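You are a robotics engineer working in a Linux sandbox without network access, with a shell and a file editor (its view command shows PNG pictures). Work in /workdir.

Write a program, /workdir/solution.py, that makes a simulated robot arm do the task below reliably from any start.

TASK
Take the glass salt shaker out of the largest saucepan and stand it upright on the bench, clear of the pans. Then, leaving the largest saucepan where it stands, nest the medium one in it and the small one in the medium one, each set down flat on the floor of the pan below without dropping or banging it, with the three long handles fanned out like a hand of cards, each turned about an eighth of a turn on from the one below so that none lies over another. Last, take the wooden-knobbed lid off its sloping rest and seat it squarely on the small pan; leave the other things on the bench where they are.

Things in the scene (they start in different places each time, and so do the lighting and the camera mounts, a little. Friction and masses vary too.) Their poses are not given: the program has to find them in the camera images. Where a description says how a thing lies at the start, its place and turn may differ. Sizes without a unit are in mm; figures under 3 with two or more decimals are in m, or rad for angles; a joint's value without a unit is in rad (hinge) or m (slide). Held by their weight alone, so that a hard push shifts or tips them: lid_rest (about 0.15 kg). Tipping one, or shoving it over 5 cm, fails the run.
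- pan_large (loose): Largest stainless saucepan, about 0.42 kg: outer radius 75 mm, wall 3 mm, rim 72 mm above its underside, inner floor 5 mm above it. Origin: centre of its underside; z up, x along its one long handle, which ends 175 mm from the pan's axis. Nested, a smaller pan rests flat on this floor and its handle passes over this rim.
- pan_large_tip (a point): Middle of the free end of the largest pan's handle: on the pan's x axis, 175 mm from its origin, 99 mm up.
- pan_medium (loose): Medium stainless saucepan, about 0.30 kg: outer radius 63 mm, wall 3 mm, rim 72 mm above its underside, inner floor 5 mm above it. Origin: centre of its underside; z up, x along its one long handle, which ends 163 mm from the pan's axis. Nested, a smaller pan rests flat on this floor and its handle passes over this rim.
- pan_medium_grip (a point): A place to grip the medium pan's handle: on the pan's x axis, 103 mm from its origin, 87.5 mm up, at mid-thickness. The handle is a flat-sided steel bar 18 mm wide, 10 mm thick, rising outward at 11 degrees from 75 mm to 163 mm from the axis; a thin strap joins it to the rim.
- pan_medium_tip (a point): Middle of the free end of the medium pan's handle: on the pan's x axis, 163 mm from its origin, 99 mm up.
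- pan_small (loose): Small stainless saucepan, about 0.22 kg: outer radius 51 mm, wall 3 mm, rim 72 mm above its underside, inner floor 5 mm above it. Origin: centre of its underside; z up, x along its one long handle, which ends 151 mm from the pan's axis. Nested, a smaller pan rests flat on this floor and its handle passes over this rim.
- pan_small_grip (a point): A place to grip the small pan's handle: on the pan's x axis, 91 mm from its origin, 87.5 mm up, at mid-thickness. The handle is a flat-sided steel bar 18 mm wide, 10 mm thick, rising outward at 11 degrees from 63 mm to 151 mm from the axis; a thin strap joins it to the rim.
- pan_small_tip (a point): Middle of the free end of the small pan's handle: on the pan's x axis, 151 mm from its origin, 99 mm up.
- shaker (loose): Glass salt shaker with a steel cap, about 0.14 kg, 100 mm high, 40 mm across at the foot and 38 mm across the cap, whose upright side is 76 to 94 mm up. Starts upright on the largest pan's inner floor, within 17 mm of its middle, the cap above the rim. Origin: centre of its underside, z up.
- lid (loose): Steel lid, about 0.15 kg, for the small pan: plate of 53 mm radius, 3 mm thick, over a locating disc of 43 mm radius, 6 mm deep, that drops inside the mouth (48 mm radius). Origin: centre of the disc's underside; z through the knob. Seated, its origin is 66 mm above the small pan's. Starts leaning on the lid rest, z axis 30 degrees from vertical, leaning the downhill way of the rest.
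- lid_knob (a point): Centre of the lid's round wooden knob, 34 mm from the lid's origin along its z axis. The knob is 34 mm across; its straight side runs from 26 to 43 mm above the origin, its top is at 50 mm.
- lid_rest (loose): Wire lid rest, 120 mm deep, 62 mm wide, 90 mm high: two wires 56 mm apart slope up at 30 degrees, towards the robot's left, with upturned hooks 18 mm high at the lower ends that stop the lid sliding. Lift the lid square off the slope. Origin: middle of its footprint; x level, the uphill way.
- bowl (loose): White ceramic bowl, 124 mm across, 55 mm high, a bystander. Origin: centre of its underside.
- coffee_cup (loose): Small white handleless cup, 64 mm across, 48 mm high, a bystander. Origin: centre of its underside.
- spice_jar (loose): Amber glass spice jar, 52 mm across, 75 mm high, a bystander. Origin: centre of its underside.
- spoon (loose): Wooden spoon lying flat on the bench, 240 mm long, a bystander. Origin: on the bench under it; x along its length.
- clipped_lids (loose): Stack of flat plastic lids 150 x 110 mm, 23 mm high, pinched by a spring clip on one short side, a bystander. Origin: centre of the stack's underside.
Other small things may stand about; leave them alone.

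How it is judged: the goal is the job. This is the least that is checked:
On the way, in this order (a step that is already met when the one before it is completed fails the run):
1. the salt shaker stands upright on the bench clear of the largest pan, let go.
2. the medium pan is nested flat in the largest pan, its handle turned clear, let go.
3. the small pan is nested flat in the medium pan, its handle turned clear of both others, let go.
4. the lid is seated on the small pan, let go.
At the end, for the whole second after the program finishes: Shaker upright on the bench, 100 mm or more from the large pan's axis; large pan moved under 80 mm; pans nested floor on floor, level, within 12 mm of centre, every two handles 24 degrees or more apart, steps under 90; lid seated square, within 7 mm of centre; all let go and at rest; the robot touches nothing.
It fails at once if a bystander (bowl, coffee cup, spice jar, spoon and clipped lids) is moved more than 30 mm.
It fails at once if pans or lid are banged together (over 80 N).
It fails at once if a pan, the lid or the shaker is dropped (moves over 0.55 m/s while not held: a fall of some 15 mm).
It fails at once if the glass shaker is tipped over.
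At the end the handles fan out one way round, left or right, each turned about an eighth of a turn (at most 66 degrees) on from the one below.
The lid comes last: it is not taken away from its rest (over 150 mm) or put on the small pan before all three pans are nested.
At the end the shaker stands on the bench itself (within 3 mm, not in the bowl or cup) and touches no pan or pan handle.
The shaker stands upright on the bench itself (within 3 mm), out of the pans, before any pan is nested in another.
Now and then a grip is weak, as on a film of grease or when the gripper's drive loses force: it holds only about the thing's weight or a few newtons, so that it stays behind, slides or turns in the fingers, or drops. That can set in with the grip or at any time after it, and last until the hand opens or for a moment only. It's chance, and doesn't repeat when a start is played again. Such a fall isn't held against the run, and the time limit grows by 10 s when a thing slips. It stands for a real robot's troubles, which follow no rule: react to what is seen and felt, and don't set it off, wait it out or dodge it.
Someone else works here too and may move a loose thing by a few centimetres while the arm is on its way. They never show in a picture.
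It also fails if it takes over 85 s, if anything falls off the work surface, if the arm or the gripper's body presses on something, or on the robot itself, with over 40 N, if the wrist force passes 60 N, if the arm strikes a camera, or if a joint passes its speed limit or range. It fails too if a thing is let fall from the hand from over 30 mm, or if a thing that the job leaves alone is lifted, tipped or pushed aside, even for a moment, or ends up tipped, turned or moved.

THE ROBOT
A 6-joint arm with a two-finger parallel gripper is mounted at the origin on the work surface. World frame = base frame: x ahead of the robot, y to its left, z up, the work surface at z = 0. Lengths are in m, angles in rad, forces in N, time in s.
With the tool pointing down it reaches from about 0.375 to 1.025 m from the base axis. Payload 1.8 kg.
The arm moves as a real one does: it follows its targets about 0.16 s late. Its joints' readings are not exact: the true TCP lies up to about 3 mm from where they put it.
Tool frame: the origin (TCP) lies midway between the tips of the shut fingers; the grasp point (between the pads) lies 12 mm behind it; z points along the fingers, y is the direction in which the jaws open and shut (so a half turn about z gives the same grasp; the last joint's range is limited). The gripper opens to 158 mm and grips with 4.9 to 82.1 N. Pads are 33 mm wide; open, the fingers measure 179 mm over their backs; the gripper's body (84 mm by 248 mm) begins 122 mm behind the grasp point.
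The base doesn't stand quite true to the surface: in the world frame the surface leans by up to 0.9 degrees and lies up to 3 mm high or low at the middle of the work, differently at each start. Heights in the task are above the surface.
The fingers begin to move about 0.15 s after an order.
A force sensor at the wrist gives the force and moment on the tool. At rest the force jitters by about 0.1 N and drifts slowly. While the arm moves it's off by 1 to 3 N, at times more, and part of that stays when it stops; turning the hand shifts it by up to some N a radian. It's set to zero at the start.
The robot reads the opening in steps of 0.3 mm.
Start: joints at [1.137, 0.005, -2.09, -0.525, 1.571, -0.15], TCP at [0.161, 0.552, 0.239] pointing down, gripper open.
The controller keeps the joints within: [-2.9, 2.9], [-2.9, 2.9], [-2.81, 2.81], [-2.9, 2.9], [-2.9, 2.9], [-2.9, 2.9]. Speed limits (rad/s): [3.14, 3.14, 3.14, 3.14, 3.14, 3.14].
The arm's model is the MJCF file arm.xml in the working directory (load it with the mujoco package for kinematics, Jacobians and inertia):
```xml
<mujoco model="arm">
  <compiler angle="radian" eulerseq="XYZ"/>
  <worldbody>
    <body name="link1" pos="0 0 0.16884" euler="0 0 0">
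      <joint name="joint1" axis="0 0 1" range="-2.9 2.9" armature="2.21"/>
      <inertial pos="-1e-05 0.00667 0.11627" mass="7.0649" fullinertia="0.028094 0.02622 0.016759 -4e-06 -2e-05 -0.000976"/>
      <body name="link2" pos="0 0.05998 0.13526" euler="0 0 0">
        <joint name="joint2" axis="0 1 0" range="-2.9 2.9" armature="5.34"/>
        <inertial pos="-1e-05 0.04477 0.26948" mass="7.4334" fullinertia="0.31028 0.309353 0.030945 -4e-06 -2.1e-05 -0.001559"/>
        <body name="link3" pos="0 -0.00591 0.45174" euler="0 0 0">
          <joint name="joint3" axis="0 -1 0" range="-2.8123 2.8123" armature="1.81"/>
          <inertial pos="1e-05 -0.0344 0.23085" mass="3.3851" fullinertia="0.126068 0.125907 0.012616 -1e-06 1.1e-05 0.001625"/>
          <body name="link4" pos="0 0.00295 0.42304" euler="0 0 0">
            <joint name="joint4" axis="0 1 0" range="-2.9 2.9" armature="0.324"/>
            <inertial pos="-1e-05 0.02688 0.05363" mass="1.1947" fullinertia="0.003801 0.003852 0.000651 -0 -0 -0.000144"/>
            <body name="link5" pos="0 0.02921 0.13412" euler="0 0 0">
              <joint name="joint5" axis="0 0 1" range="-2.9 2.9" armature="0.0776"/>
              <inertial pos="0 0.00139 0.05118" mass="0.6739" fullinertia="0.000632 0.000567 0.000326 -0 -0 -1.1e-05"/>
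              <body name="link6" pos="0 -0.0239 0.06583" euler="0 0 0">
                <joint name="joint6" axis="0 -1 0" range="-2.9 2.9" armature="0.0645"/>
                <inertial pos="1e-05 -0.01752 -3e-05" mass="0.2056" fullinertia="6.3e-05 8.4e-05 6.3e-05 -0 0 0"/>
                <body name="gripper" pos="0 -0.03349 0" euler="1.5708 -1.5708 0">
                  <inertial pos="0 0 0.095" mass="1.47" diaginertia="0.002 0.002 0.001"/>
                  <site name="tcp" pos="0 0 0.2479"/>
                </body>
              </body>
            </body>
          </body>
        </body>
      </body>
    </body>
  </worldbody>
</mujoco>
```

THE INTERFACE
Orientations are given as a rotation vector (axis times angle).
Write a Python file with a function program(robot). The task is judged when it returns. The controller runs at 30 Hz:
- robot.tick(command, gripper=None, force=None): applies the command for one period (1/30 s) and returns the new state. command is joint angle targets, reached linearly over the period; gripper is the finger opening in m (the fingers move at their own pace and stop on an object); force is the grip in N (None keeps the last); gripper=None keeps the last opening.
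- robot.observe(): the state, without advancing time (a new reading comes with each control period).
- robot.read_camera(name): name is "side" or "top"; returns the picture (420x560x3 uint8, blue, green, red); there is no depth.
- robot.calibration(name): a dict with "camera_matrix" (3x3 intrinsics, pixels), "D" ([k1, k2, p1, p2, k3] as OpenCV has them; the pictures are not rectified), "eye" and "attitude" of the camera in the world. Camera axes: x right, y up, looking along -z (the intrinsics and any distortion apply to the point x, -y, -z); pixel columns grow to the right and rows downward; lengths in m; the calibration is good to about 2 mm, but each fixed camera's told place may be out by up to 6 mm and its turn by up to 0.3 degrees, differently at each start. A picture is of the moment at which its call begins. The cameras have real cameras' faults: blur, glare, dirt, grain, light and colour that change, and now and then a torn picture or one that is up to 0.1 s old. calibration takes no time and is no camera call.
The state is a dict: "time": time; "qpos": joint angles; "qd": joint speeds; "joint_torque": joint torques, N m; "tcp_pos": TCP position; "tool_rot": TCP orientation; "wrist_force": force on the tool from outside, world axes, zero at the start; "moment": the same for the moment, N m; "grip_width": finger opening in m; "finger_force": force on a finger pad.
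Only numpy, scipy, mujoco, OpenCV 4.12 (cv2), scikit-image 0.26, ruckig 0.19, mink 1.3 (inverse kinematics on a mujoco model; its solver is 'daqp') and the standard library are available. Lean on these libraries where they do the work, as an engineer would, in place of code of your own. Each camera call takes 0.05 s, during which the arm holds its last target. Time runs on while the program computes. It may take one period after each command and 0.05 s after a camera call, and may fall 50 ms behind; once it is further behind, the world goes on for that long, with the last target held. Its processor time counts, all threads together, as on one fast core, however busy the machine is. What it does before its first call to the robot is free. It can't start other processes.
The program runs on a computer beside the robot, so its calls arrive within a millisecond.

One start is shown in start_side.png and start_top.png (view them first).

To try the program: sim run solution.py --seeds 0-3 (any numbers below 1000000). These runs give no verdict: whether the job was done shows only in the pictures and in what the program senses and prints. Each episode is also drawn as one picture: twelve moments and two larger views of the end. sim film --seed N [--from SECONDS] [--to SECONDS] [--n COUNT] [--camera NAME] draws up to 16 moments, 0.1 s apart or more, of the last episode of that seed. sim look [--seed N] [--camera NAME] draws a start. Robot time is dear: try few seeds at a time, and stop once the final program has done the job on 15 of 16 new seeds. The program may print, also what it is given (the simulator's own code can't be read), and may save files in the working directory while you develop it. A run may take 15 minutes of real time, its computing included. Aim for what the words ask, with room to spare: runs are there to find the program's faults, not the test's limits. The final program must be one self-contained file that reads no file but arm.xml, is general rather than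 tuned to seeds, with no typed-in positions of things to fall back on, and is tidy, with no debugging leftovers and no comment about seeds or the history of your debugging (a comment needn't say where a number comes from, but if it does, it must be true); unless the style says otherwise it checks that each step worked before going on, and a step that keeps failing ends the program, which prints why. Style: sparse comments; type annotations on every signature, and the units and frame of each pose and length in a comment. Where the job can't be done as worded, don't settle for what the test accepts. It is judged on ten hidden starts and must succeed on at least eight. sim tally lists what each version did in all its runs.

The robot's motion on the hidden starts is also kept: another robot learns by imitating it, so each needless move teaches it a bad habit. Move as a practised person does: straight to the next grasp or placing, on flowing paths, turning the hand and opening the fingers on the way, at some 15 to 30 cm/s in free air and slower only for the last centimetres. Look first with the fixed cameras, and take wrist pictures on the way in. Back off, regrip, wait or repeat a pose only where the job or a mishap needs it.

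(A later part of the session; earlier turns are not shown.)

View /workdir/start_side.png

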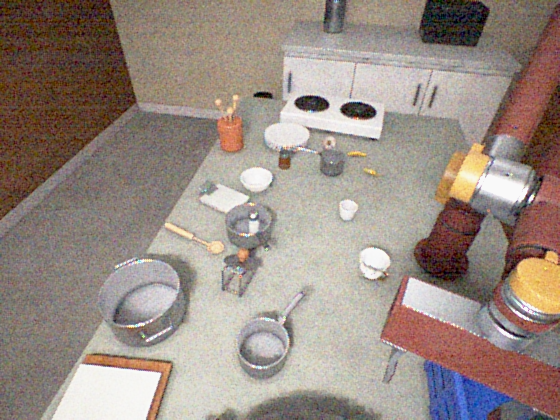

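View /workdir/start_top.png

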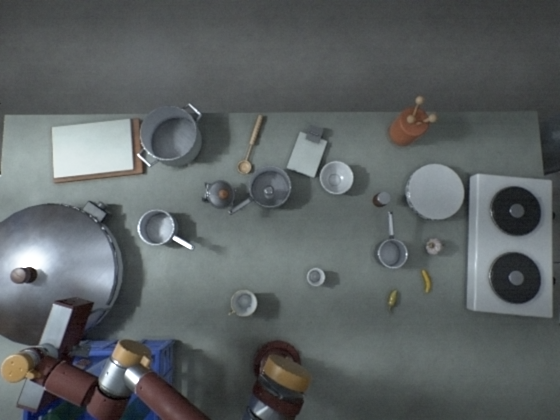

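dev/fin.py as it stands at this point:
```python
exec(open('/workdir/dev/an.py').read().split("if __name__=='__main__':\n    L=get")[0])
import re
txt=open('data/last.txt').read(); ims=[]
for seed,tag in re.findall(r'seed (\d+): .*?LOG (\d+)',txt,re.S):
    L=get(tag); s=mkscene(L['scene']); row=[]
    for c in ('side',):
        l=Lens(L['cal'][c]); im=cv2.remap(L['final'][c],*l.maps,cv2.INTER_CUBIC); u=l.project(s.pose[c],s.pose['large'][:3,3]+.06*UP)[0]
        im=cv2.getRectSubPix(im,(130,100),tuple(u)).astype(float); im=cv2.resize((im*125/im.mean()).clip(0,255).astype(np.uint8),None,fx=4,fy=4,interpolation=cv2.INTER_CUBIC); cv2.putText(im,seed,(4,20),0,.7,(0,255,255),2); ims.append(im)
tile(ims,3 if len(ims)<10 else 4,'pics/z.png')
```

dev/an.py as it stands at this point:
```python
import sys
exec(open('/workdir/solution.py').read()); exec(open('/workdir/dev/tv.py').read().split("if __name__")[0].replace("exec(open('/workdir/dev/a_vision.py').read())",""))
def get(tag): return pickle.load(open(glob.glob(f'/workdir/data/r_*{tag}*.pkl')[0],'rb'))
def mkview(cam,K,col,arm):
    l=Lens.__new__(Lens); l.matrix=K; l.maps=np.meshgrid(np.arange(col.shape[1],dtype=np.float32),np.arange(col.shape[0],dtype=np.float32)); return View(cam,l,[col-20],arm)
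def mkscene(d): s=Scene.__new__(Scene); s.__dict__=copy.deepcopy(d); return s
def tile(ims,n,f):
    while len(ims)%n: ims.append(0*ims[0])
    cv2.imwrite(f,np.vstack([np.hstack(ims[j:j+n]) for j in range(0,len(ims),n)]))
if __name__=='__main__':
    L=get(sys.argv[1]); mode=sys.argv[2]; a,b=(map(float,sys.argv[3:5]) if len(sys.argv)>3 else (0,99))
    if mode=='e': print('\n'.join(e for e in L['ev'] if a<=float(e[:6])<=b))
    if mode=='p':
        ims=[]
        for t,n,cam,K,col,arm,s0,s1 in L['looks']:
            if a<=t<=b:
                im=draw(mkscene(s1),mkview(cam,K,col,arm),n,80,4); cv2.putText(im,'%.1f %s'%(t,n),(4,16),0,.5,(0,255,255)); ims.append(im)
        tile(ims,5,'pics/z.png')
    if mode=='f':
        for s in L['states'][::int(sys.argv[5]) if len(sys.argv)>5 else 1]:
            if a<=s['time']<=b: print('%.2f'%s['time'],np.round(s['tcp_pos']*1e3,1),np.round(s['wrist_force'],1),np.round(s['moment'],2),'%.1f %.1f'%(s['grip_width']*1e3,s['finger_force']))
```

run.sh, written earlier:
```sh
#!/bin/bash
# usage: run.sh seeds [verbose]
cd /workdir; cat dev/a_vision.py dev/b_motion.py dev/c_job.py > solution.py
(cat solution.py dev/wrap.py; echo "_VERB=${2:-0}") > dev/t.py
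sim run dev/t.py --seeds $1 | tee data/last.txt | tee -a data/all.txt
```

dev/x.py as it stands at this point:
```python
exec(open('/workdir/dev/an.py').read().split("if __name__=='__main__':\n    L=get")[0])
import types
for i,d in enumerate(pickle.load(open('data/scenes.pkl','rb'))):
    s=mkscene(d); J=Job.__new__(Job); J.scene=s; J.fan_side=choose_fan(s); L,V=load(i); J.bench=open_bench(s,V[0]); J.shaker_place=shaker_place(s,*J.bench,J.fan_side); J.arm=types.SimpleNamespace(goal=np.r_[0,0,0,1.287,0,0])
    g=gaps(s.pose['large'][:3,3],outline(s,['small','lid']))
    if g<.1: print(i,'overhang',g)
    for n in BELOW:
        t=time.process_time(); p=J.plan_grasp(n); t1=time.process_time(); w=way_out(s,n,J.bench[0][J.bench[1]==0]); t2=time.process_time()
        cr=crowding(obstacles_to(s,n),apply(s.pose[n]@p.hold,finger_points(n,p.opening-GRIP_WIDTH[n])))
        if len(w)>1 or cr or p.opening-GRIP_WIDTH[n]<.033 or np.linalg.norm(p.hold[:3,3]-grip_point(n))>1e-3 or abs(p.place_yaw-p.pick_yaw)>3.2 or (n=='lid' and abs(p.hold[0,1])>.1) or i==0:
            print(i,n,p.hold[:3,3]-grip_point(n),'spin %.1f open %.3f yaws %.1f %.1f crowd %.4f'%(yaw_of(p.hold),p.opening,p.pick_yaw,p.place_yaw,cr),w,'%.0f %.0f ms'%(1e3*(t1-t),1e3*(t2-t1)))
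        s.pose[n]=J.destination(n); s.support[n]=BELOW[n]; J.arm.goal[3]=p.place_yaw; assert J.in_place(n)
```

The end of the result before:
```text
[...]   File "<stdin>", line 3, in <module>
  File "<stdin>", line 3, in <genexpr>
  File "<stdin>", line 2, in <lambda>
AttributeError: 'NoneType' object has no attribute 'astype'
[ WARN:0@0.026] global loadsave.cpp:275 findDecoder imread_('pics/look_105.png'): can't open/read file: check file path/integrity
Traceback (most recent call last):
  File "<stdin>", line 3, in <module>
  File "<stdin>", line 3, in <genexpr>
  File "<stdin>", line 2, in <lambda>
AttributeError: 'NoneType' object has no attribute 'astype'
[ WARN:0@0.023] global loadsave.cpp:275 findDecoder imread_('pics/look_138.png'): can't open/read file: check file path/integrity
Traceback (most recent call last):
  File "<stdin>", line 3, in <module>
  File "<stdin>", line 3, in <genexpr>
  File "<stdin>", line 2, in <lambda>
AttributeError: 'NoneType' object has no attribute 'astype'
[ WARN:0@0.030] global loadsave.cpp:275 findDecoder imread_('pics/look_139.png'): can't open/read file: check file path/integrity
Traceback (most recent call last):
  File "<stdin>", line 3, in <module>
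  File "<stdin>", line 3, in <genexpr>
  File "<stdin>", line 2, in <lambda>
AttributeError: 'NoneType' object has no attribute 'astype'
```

```bash
cd /workdir; ls -t pics | head -6; python - <<E
import cv2,pickle,numpy as np,glob,os
f=lambda x:cv2.Laplacian(cv2.GaussianBlur(x.astype(np.float32),(0,0),2),-1).ravel()
for p in sorted(glob.glob('pics/look_*'),key=os.path.getmtime)[-5:]:
    a=cv2.imread(p,0); print(p,max((np.corrcoef(f(a),f(pickle.load(open(f'data/s{i}.pkl','rb'))['top'][0][...,1]))[0,1],i) for i in range(20,60)))
E
```

```text
look_7.png
look_6.png
look_5.png
look_4.png
look_3.png
z.png
pics/look_3.png (np.float64(0.9994600074894239), 20)
pics/look_4.png (np.float64(0.9993945302953049), 25)
pics/look_5.png (np.float64(0.9992357397262159), 24)
pics/look_6.png (np.float64(0.9991308983588045), 58)
pics/look_7.png (np.float64(0.9995013105077724), 59)
```

```bash
cd /workdir; dev/run.sh 2,105,139 && python dev/fin.py
```

View /workdir/pics/z.png

```text
seed 2: ran (35.88 s, 0.42 s of it while the program computed)
  peaks (forces smoothed over 0.04 s; joint_speed as a share of its limit): {'wrist_N': 8.23, 'joint_speed': 0.74}; upsets: ['pan_medium was moved 19 mm at 9.3 s']
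  printed:
    LOG 443333268223
      7.47   settle shaker [96.6  9.9 -0.7] [ 0.2 -0. ]
      9.80   follow ['medium'] True [20.3 -4.9  0.2] MOVED 156 ms
     15.96   settle medium [-0.3  0.5 -0.4] [0.  0.1]
     23.02   refit small False 0.79 [-7.  -0.2  0.1] [ 0.2  1.  -0. ] !!
     25.19   settle small [-1.5  2.2 -0.1] [-0.3  0.1]
     32.24 > nudge_off_rim
     33.21   settle lid [-4.7 -0.1  3.2] [ 0.  -0.2]
     34.48 end
seed 105: ran (39.63 s, 0.62 s of it while the program computed)
  peaks (forces smoothed over 0.04 s; joint_speed as a share of its limit): {'wrist_N': 8.47, 'joint_speed': 0.56}; upsets: ['pan_medium was moved 29 mm at 6.0 s']
  printed:
    small: it slipped out of the fingers
    LOG 489199274707
      6.74   settle shaker [-164.5  275.6    0.4] [0.  0.1]
      9.47   follow ['medium'] True [22.1 18.7  0.1] MOVED 156 ms
     13.81   refit medium False 0.39 [ 7.   0.9 -3.6] [ 0.  -1.  -0.2] !!
     15.94   settle medium [ 0.5 -1.1 -1.5] [0.  0.1]
     20.44 !! force small 22.2
     20.88 !! carry it slipped out of the fingers
     20.91 !! force None 0.0
     22.58 !! relocate small bench 2.75 [ 0.533 -0.393  0.003] -132
     29.55   settle small [ 1.1  0.5 -1.5] [-0.   0.2]
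     36.97   settle lid [0.8 0.8 1. ] [ 0.2 -0. ]
     38.23 end
seed 139: ran (42.35 s, 0.67 s of it while the program computed)
  peaks (forces smoothed over 0.04 s; joint_speed as a share of its limit): {'wrist_N': 8.82, 'joint_speed': 0.62}
  printed:
    shaker: it slipped out of the fingers
    medium: it slipped out of the fingers
    LOG 553025250399
      4.52 !! force shaker 11.2
      4.98 !! carry it slipped out of the fingers
      5.02 !! force None 0.0
      6.50 !! relocate shaker bench 2.07 [ 0.61   0.075 -0.002] 0
     11.37   settle shaker [-119.3   30.1   -3.7] [0.1 0. ]
     15.13 !! force medium 31.6
     15.60 !! carry it slipped out of the fingers
     15.63 !! force None 0.0
     17.27 !! relocate medium bench 2.40 [ 0.41   0.28  -0.002] -56
     23.34   settle medium [ 0.1 -1.1 -2. ] [ 0.1 -0. ]
     32.51   settle small [ 0.7 -0.2 -1. ] [-0.2  0.1]
     39.65   settle lid [ 0.6 -0.2 -1.9] [0.2 0.2]
     40.95 end
seed 2 drawn, picture: /workdir/pics/film_71_2.png
seed 105 drawn, picture: /workdir/pics/film_71_105.png
seed 139 drawn, picture: /workdir/pics/film_71_139.png
3 run
```

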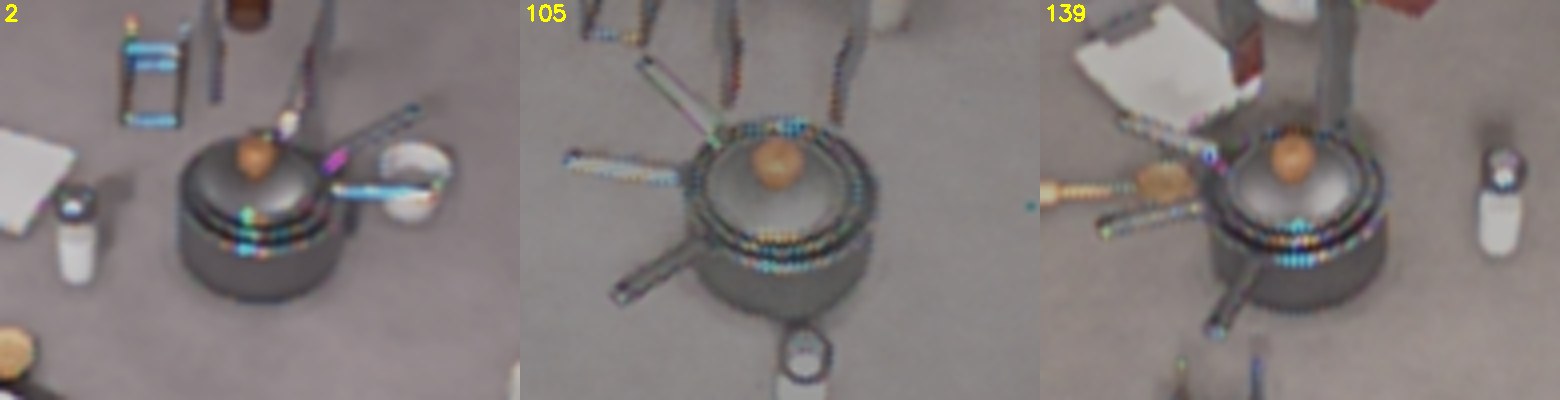

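```bash
cd /workdir; python dev/an.py 443333268223 e 17 35 | cut -c1-150;  python dev/an.py 489199274707 e 9 16 | cut -c1-150; python dev/an.py 443333268223 f 31.8 33.3 2; python dev/an.py 489199274707 f 20 21 1;  python dev/an.py 553025250399 f 4.2 5.1 2; python dev/an.py 553025250399 f 14.8 15.7 2
cat > dev/x.py <<'E'
exec(open('/workdir/dev/an.py').read().split("if __name__=='__main__':\n    L=get")[0])
ims=[]
for tag,a,b in(('443333268223',19,31.5),('489199274707',10.5,14.6)):
    for t,n,cam,K,col,arm,s0,s1 in get(tag)['looks']:
        s=mkscene(s1)
        if a<=t<=b and (s.support[n]=='hand' or (n=='small' and t>26)):
            im=draw(s,mkview(cam,K,col,arm),n,64,6); cv2.putText(im,'%.1f %s'%(t,n),(4,16),0,.5,(0,255,255)); ims.append(im)
tile(ims,5,'pics/z.png')
E
python dev/x.py
```

View /workdir/pics/z.png

```text
 18.32    measure medium large top ev 1.29/3.00 d [-0.7 -0.2 -0.3] [-0.1  0.   0.4] cam [-0.4  0.6  1. ]
 18.32    measure medium large side ev 0.00/0.00 d [0. 0. 0.] [0. 0. 0.] cam [0. 0. 0.]
 18.32   follow ['large', 'medium'] True [-0.2  0.6 -0.3]  163 ms
 18.36    measure small bench top ev 0.45/0.86 d [ 0.2 -0.1 -0. ] [-0.  0. -0.] cam [-0.  -0.   0.1]
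 18.36    measure small bench side ev 1.88/4.20 d [-0.4 -0.3  0.2] [-0. -0. -0.] cam [ 0.2 -0.1 -0.2]
 18.36   follow ['small'] True [-0.2 -0.4  0.1]  109 ms
 18.77    measure small bench side ev 1.16/3.03 d [ 0.1 -0.2  0.2] [-0.  -0.   0.1] cam [ 0.2 -0.3 -0.4]
 18.77   follow ['small'] True [ 0.1 -0.2  0.2]  65 ms
 19.27 > grip small
 19.89    measure small hand side ev 0.25/0.59 d [0. 0. 0.] [0. 0. 0.] cam [0. 0. 0.]
 19.89 > carry small
 22.19    measure medium large top ev 0.95/2.58 d [-0.5  0.2 -0.3] [-0.  -0.   0.2] cam [-0.2  0.2  0.9]
 22.19    measure medium large side ev 0.15/0.45 d [0. 0. 0.] [0. 0. 0.] cam [0. 0. 0.]
 22.19   follow ['large', 'medium'] True [-0.1  0.1 -0.2]  153 ms
 23.02    measure small hand side ev 0.79/3.55 d [ 7.  -0.5  0.1] [ 0.2  1.  -0. ] cam [-1.7 -2.3  0.7]
 23.02    measure small hand side ev 0.67/3.60 d [ 3.8 -0.2  0.9] [ 0.1  1.8 -0. ] cam [-0.2 -0.   0.7]
 23.02   refit small False 0.79 [-7.  -0.2  0.1] [ 0.2  1.  -0. ] !!
 23.02    measure medium large side ev 0.49/1.31 d [-0.1 -0.2 -0.1] [-0.   0.  -0.1] cam [-0.   0.2  0.1]
 23.02   follow ['large', 'medium'] True [ 0.  -0.  -0.1]  81 ms
 23.66    measure small hand side ev 1.11/3.60 d [ 1.9 -0.1  0.6] [0.2 0.5 0. ] cam [-0.2 -0.7  0.1]
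 23.66    measure small hand side ev 1.11/3.59 d [ 2.7 -0.1  0.8] [0.2 0.8 0.1] cam [-0.1 -0.6  0.1]
 23.66   refit small False 1.11 [-1.9 -0.1  0.6] [0.2 0.5 0. ] 
 23.66    measure medium large side ev 0.51/1.43 d [-0.  -0.1 -0.1] [-0.   0.  -0.1] cam [-0.   0.1  0.1]
 23.66   follow ['large', 'medium'] True [ 0.  -0.  -0.1]  92 ms
 23.66 > set_down small
 25.19   settle small [-1.5  2.2 -0.1] [-0.3  0.1]
 25.19 > let_go
 25.39 > reach lid
 27.19    measure small medium top ev 1.84/3.00 d [-0.2 -0.3 -0.1] [ 0.  -0.  -0.5] cam [-0.1 -0.4  0.6]
 27.19    measure small medium side ev 1.41/3.00 d [-0.3  0.3 -0.1] [ 0.  -0.1  0.1] cam [-0.   0.1  0.2]
 27.19   follow ['large', 'medium', 'small'] True [-0.  -0.3 -0.2]  236 ms
 27.23    measure lid rest top ev 0.00/0.00 d [0. 0. 0.] [0. 0. 0.] cam [0. 0. 0.]
 27.23    measure lid rest side ev 1.04/3.15 d [-0.8  0.1  0. ] [-0.1 -0.3  0.1] cam [-0.1  0.1  0.1]
 27.23   follow ['lid'] True [-0.8  0.1  0. ]  110 ms
 27.61    measure lid rest side ev 1.24/3.50 d [-0.2 -0.1 -0.1] [-0.  -0.1  0.5] cam [-0.   0.3  0.2]
 27.61   follow ['lid'] True [-0.2 -0.1 -0.1]  60 ms
 28.24 > grip lid
 29.14 > carry lid
 30.54    measure small medium top ev 1.76/3.00 d [-0.2 -0.1 -0.1] [ 0.  -0.  -0.2] cam [-0.  -0.2  0.5]
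 30.54    measure small medium side ev 1.33/3.00 d [ 0.1  0.1 -0. ] [ 0.  -0.   0.1] cam [-0.  -0.1  0. ]
 30.54   follow ['large', 'medium', 'small'] True [-0.1 -0.1 -0.1]  250 ms
 31.48    measure lid hand side ev 0.28/1.49 d [ 0.7 -1.4  0.1] [0.  0.4 0.1] cam [-0.3  0.2 -0.4]
 31.48    measure lid hand side ev 0.47/1.45 d [ 0.2  0.5 -0.1] [-0.   0.3 -0. ] cam [-0.1 -0.   0.1]
 31.48   refit lid False 0.28 [-1.5 -0.5  0.1] [0.  0.4 0.1] 
 31.48    measure small medium side ev 0.91/1.99 d [-0.1  0.1 -0. ] [ 0.  -0.   0.1] cam [-0.   0.   0.1]
 31.48   follow ['large', 'medium', 'small'] True [-0. -0. -0.]  115 ms
 31.48 > set_down lid
 32.24 > nudge_off_rim
 33.21   settle lid [-4.7 -0.1  3.2] [ 0.  -0.2]
 33.21 > let_go
 33.41 > withdraw
 34.48    measure lid small side ev 0.92/3.00 d [-0.1 -0.1 -0.2] [-0.   0.  -0.1] cam [-0.   0.4  0.5]
 34.48   follow ['lid'] True [-0.1 -0.1 -0.2]  54 ms
 34.48 end
  9.44    measure shaker bench top ev 0.00/0.00 d [0. 0. 0.] [0. 0. 0.] cam [0. 0. 0.]
  9.44    measure shaker bench side ev 1.88/3.00 d [ 0.3 -0.4 -0.1] [-0.   0.1  0.2] cam [-1.5  0.8  0.4]
  9.44   follow ['shaker'] True [ 0.3 -0.4 -0.1]  73 ms
  9.47    measure medium bench top ev 0.49/0.79 d [2.  0.2 0. ] [ 0.  -0.  -0.8] cam [ 0.   0.  -0.1]
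  9.47    measure medium bench side ev 1.82/4.12 d [-1.9  0.5  0.1] [0.  0.  0.5] cam [ 0.1 -0.2 -0.2]
  9.47   follow ['medium'] True [22.1 18.7  0.1] MOVED 156 ms
  9.99    measure medium bench side ev 1.78/4.20 d [-0.2  0.2  0.3] [0. 0. 0.] cam [ 0.1 -0.2 -0.4]
  9.99   follow ['medium'] True [-0.2  0.2  0.3]  73 ms
 10.46 > grip medium
 10.94    measure medium hand side ev 1.50/3.55 d [-0.2 -0.  -0.4] [-0.  -0.1  0.1] cam [0.2 0.3 0.4]
 10.94 > carry medium
 12.84    measure large bench top ev 0.03/0.43 d [0. 0. 0.] [0. 0. 0.] cam [0. 0. 0.]
 12.84    measure large bench side ev 0.77/1.78 d [-0.2  0.1  0.1] [ 0. -0. -0.] cam [-0.  -0.1 -0.3]
 12.84   follow ['large'] True [-0.2  0.1  0.1]  106 ms
 13.81    measure medium hand side ev 0.39/3.43 d [ 6.8  1.9 -3.5] [ 0.  -1.  -0.2] cam [-1.  -3.   0.6]
 13.81    measure medium hand side ev 0.45/3.44 d [1.7 0.6 0.1] [-0.   0.4 -0. ] cam [-0.4 -1.4  0.2]
 13.81   refit medium False 0.39 [ 7.   0.9 -3.6] [ 0.  -1.  -0.2] !!
 13.81    measure large bench side ev 1.12/3.06 d [-0.3 -0.   0. ] [-0. -0. -0.] cam [ 0.  -0.1 -0.2]
 13.81   follow ['large'] True [-0.3 -0.   0. ]  64 ms
 14.44    measure medium hand side ev 1.02/3.44 d [ 0.4  0.7 -0.7] [-0.1 -0.2 -0.1] cam [ 0.1 -0.4 -0. ]
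 14.44    measure medium hand side ev 0.91/3.44 d [0.3 0.3 0.2] [-0.   0.1 -0. ] cam [-0.  -0.5 -0.1]
 14.44   refit medium False 1.02 [ 0.5  0.6 -0.7] [-0.1 -0.2 -0.1] 
 14.44    measure large bench side ev 1.19/3.18 d [-0.   0.1  0.1] [-0. -0. -0.] cam [ 0.1 -0.2 -0.2]
 14.44   follow ['large'] True [-0.   0.1  0.1]  63 ms
 14.44 > set_down medium
 15.94   settle medium [ 0.5 -1.1 -1.5] [0.  0.1]
 15.94 > let_go
31.84 [495.3 -62.2 118.1] [-1.9 -0.2 -2.9] [-0.1   0.01 -0.  ] 33.4 25.0
31.91 [494.5 -61.8 112.1] [-2.1  0.1 -3.2] [-0.13  0.03 -0.  ] 33.4 25.0
31.98 [493.9 -61.4 106.9] [-1.9 -0.1 -4.5] [-0.1   0.03 -0.01] 33.4 25.0
32.04 [493.7 -61.4 103.5] [-2.4  0.1 -3.5] [-0.12  0.06  0.  ] 33.4 25.0
32.11 [494.3 -61.4 102. ] [-2.  -0.3 -3.4] [-0.09  0.02 -0.01] 33.4 25.0
32.17 [495.  -61.6 101.1] [-2.3  0.2 -2. ] [-0.08  0.12 -0.  ] 33.4 25.0
32.24 [495.7 -61.8 100.4] [-2.8 -0.1  0.5] [-0.    0.26  0.02] 33.4 25.0
32.31 [496.2 -62.   99.7] [-2.7  0.   3.1] [0.03 0.44 0.06] 33.4 25.0
32.38 [496.2 -62.2  99.5] [-2.7 -0.6  2.2] [-0.01  0.31  0.01] 33.4 25.0
32.44 [496.4 -61.9  99.6] [-2.4  0.2  1.6] [-0.    0.22  0.04] 33.4 25.0
32.51 [496.4 -62.   99.6] [-2.6 -0.7  1.9] [-0.04  0.21  0.02] 33.4 25.0
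32.58 [496.4 -62.   99.6] [-2.4 -0.7  2.1] [-0.04  0.17  0.01] 33.4 25.0
32.64 [496.1 -61.7  99.4] [-1.9 -0.3  1.6] [-0.   -0.05 -0.03] 33.4 25.0
32.71 [496.3 -61.9  99.6] [-2.  -0.4  1.3] [-0.04  0.04 -0.01] 33.4 25.0
32.77 [496.6 -62.   99.7] [-2.7 -0.1  0.7] [-0.    0.29  0.01] 33.4 25.0
32.84 [497.  -61.9  99.9] [-2.8  0.6 -0.3] [0.11 0.18 0.01] 33.4 25.0
32.91 [497.4 -62.  100.2] [-2.7  0.3 -1.1] [0.08 0.15 0.  ] 33.4 25.0
32.98 [497.7 -62.2 100.4] [-2.4  0.4 -1.4] [ 0.03  0.09 -0.  ] 33.4 25.0
33.04 [497.8 -62.2 100.5] [-2.1  0.3 -1.4] [-0.    0.06 -0.02] 33.4 25.0
33.11 [497.8 -62.3 100.5] [-2.4  0.2 -1. ] [0.01 0.11 0.  ] 33.4 25.0
33.17 [498.3 -62.4 100. ] [-2.8  0.2  0.1] [0.08 0.3  0.02] 33.4 25.0
33.24 [499.4 -63.1  99.4] [-3.3 -0.1  1.7] [0.2  0.48 0.01] 33.4 25.0
20.02 [ 482.9 -467.9   78.7] [ 1.  -0.2 -0.3] [-0.01  0.01 -0.03] 44.2 0.0
20.06 [ 483.  -468.1   78.9] [ 0.9 -0.4  0.1] [-0.03  0.02 -0.03] 40.0 0.0
20.09 [ 483.1 -468.2   79. ] [ 1.  -0.3  0.2] [-0.01  0.02 -0.03] 35.6 0.0
20.12 [ 483.1 -468.1   79. ] [ 1.1 -0.2  0. ] [-0.01  0.03 -0.04] 30.9 0.0
20.16 [ 483.1 -468.1   78.9] [ 1.  -0.6  0.2] [-0.05  0.01 -0.03] 26.5 0.0
20.19 [ 483.1 -468.2   79. ] [ 1.1 -0.6 -0. ] [-0.07 -0.03 -0.04] 21.8 0.1
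20.23 [ 483.4 -468.3   79.1] [ 1.3 -2.6  1. ] [-0.44 -0.54 -0.84] 17.7 68.8
20.26 [ 483.1 -468.2   79. ] [ 0.7 -1.5 -0.3] [-0.2  -0.12 -0.05] 17.7 69.2
20.29 [ 483.1 -468.1   79. ] [ 1.4 -0.8  0.4] [-0.09 -0.05 -0.03] 17.7 69.2
20.32 [ 483.1 -468.1   79. ] [ 1.3 -1.1  0.1] [-0.08 -0.11 -0.03] 17.7 69.2
20.36 [ 483.1 -468.1   79. ] [ 1.  -0.7  1. ] [-0.06 -0.11 -0.03] 17.7 69.2
20.44 [ 483.  -467.9   78.9] [ 1.  -0.7  1.2] [ 0.08  0.05 -0.09] 17.9 22.2
20.48 [ 482.9 -467.8   78.7] [ 1.1 -0.5 -0.1] [-0.04 -0.02 -0.09] 17.9 8.7
20.51 [ 483.1 -467.8   78.7] [ 1.7 -0.5  0.2] [ 0.03 -0.13 -0.05] 17.9 6.6
20.54 [ 483.  -467.8   78.7] [ 1.8 -0.3 -0. ] [ 0.06 -0.11 -0.07] 17.9 6.3
20.57 [ 482.9 -467.9   78.7] [ 1.4 -0.4  0.2] [ 0.09 -0.06 -0.06] 17.9 6.2
20.61 [ 482.8 -468.    78.7] [ 1.6 -0.5 -0.1] [ 0.1  -0.06 -0.05] 17.9 6.1
20.64 [ 482.7 -468.    78.7] [ 2.1 -1.1 -0.2] [-0.05 -0.16 -0.06] 17.9 6.1
20.68 [ 481.9 -467.6   78.8] [ 2.7 -2.1 -1.6] [-0.21 -0.19 -0.11] 17.9 6.1
20.71 [ 480.6 -466.4   79.5] [ 1.4 -1.7 -2.7] [-0.12 -0.04 -0.06] 17.9 6.1
20.74 [ 479.4 -465.1   81.2] [ 0.6 -1.1 -3.5] [-0.04  0.04 -0.05] 17.9 6.1
20.77 [ 478.7 -463.9   84.2] [ 0.6  0.1 -3.5] [ 0.02  0.02 -0.06] 17.9 6.1
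20.81 [ 478.7 -463.5   88.7] [ 1.1  0.2 -3.3] [ 0.09  0.05 -0.05] 17.9 6.1
20.84 [ 479.1 -463.9   94.6] [ 1.4 -0.1 -2.5] [ 0.06  0.04 -0.04] 17.7 5.8
20.88 [ 479.6 -464.9  101.4] [ 1.7  0.3 -1.3] [-0.03 -0.01 -0.04] 9.9 0.0
20.91 [ 480.1 -465.8  108.4] [ 0.1 -0.3 -0.6] [-0.07 -0.   -0.03] 5.0 0.0
20.94 [ 480.6 -466.4  115.3] [ 0.4  0.1 -1.1] [ 0.08  0.13 -0.04] 2.5 0.0
20.98 [ 482.6 -468.6  121.6] [-0.4  1.1  7.4] [ 0.02  0.18 -0.03] 1.1 0.0
4.20 [610.1  83.1  76.8] [-0.1 -0.   0.3] [0.01 0.08 0.  ] 51.1 0.3
4.27 [609.7  83.1  76.5] [-0.5  0.2  0.1] [0.01 0.02 0.  ] 41.7 0.0
4.33 [609.6  83.   76.4] [ 0.1 -0.1 -0.7] [ 0.   -0.02  0.  ] 37.0 20.0
4.40 [609.6  83.   76.4] [ 0.2 -0.  -0.2] [ 0.01 -0.04  0.  ] 37.0 20.0
4.52 [609.5  82.9  76.4] [-0.   0.   0.5] [-0.01  0.06 -0.01] 37.3 11.2
4.58 [609.5  82.9  76.4] [-0.1 -0.1  0.3] [-0.01  0.02  0.01] 37.3 9.5
4.65 [609.5  82.9  76.4] [-0.  -0.1  0.2] [-0.    0.    0.01] 37.3 9.4
4.72 [609.4  82.9  76.4] [ 0.6 -0.1 -0.6] [-0.   -0.14  0.01] 37.3 9.4
4.78 [606.7  82.6  77.6] [-0.2 -0.7 -2.3] [-0.06 -0.09  0.01] 37.3 9.4
4.85 [603.6  83.1  82.5] [-1.9  0.5 -3.6] [ 0.02  0.08 -0.01] 37.3 9.4
4.92 [604.3  83.   93. ] [-0.5 -0.5 -1.9] [ 0.03  0.06 -0.  ] 36.7 9.3
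4.98 [607.2  83.  107.4] [-0.3 -0.7  0.5] [ 0.05 -0.06  0.01] 16.6 0.0
5.05 [608.1  83.1 120.7] [-1.3 -0.7  0.3] [ 0.03  0.12 -0.01] 4.1 0.0
14.85 [474.2 196.7  74.5] [ 1.8 -2.2  0. ] [-0.04 -0.03 -0.05] 26.5 0.0
14.92 [474.  197.   74.4] [ 2.8 -2.5 -0.4] [-0.04 -0.23 -0.09] 17.7 71.2
14.98 [474.1 197.1  74.4] [ 1.4 -2.8  1.4] [-0.21  0.07 -0.04] 17.7 75.0
15.05 [474.1 197.1  74.4] [ 1.3 -3.2  2.3] [-0.27  0.13 -0.01] 17.7 75.0
15.17 [474.  197.3  74.2] [ 2.3 -2.8  1.5] [-0.24 -0.13 -0.03] 17.9 11.5
15.23 [473.6 197.7  74. ] [ 2.3 -2.5 -0.1] [-0.11 -0.17 -0.09] 17.9 7.7
15.30 [473.6 197.8  74. ] [ 2.6 -2.3 -0.7] [-0.08 -0.16 -0.08] 17.9 7.5
15.37 [471.9 197.3  74.7] [ 2.7 -2.4 -1.4] [ 0.01 -0.24 -0.12] 17.9 7.5
15.43 [468.7 196.9  78.2] [ 1.  -2.4 -3.4] [ 0.04 -0.06 -0.09] 17.9 7.5
15.50 [467.7 196.5  85.9] [ 1.9 -1.4 -2.2] [-0.03 -0.02 -0.06] 17.9 7.5
15.57 [468.5 196.7  97.2] [ 1.3 -0.5 -0.3] [-0.08  0.06 -0.05] 15.2 0.9
15.63 [469.5 196.9 110.1] [ 1.8 -1.8  0.3] [-0.05 -0.07 -0.05] 3.9 0.0
15.70 [473.4 198.  123. ] [ 1.7 -4.2 10. ] [-0.3   0.07 -0.05] 0.8 0.0
```

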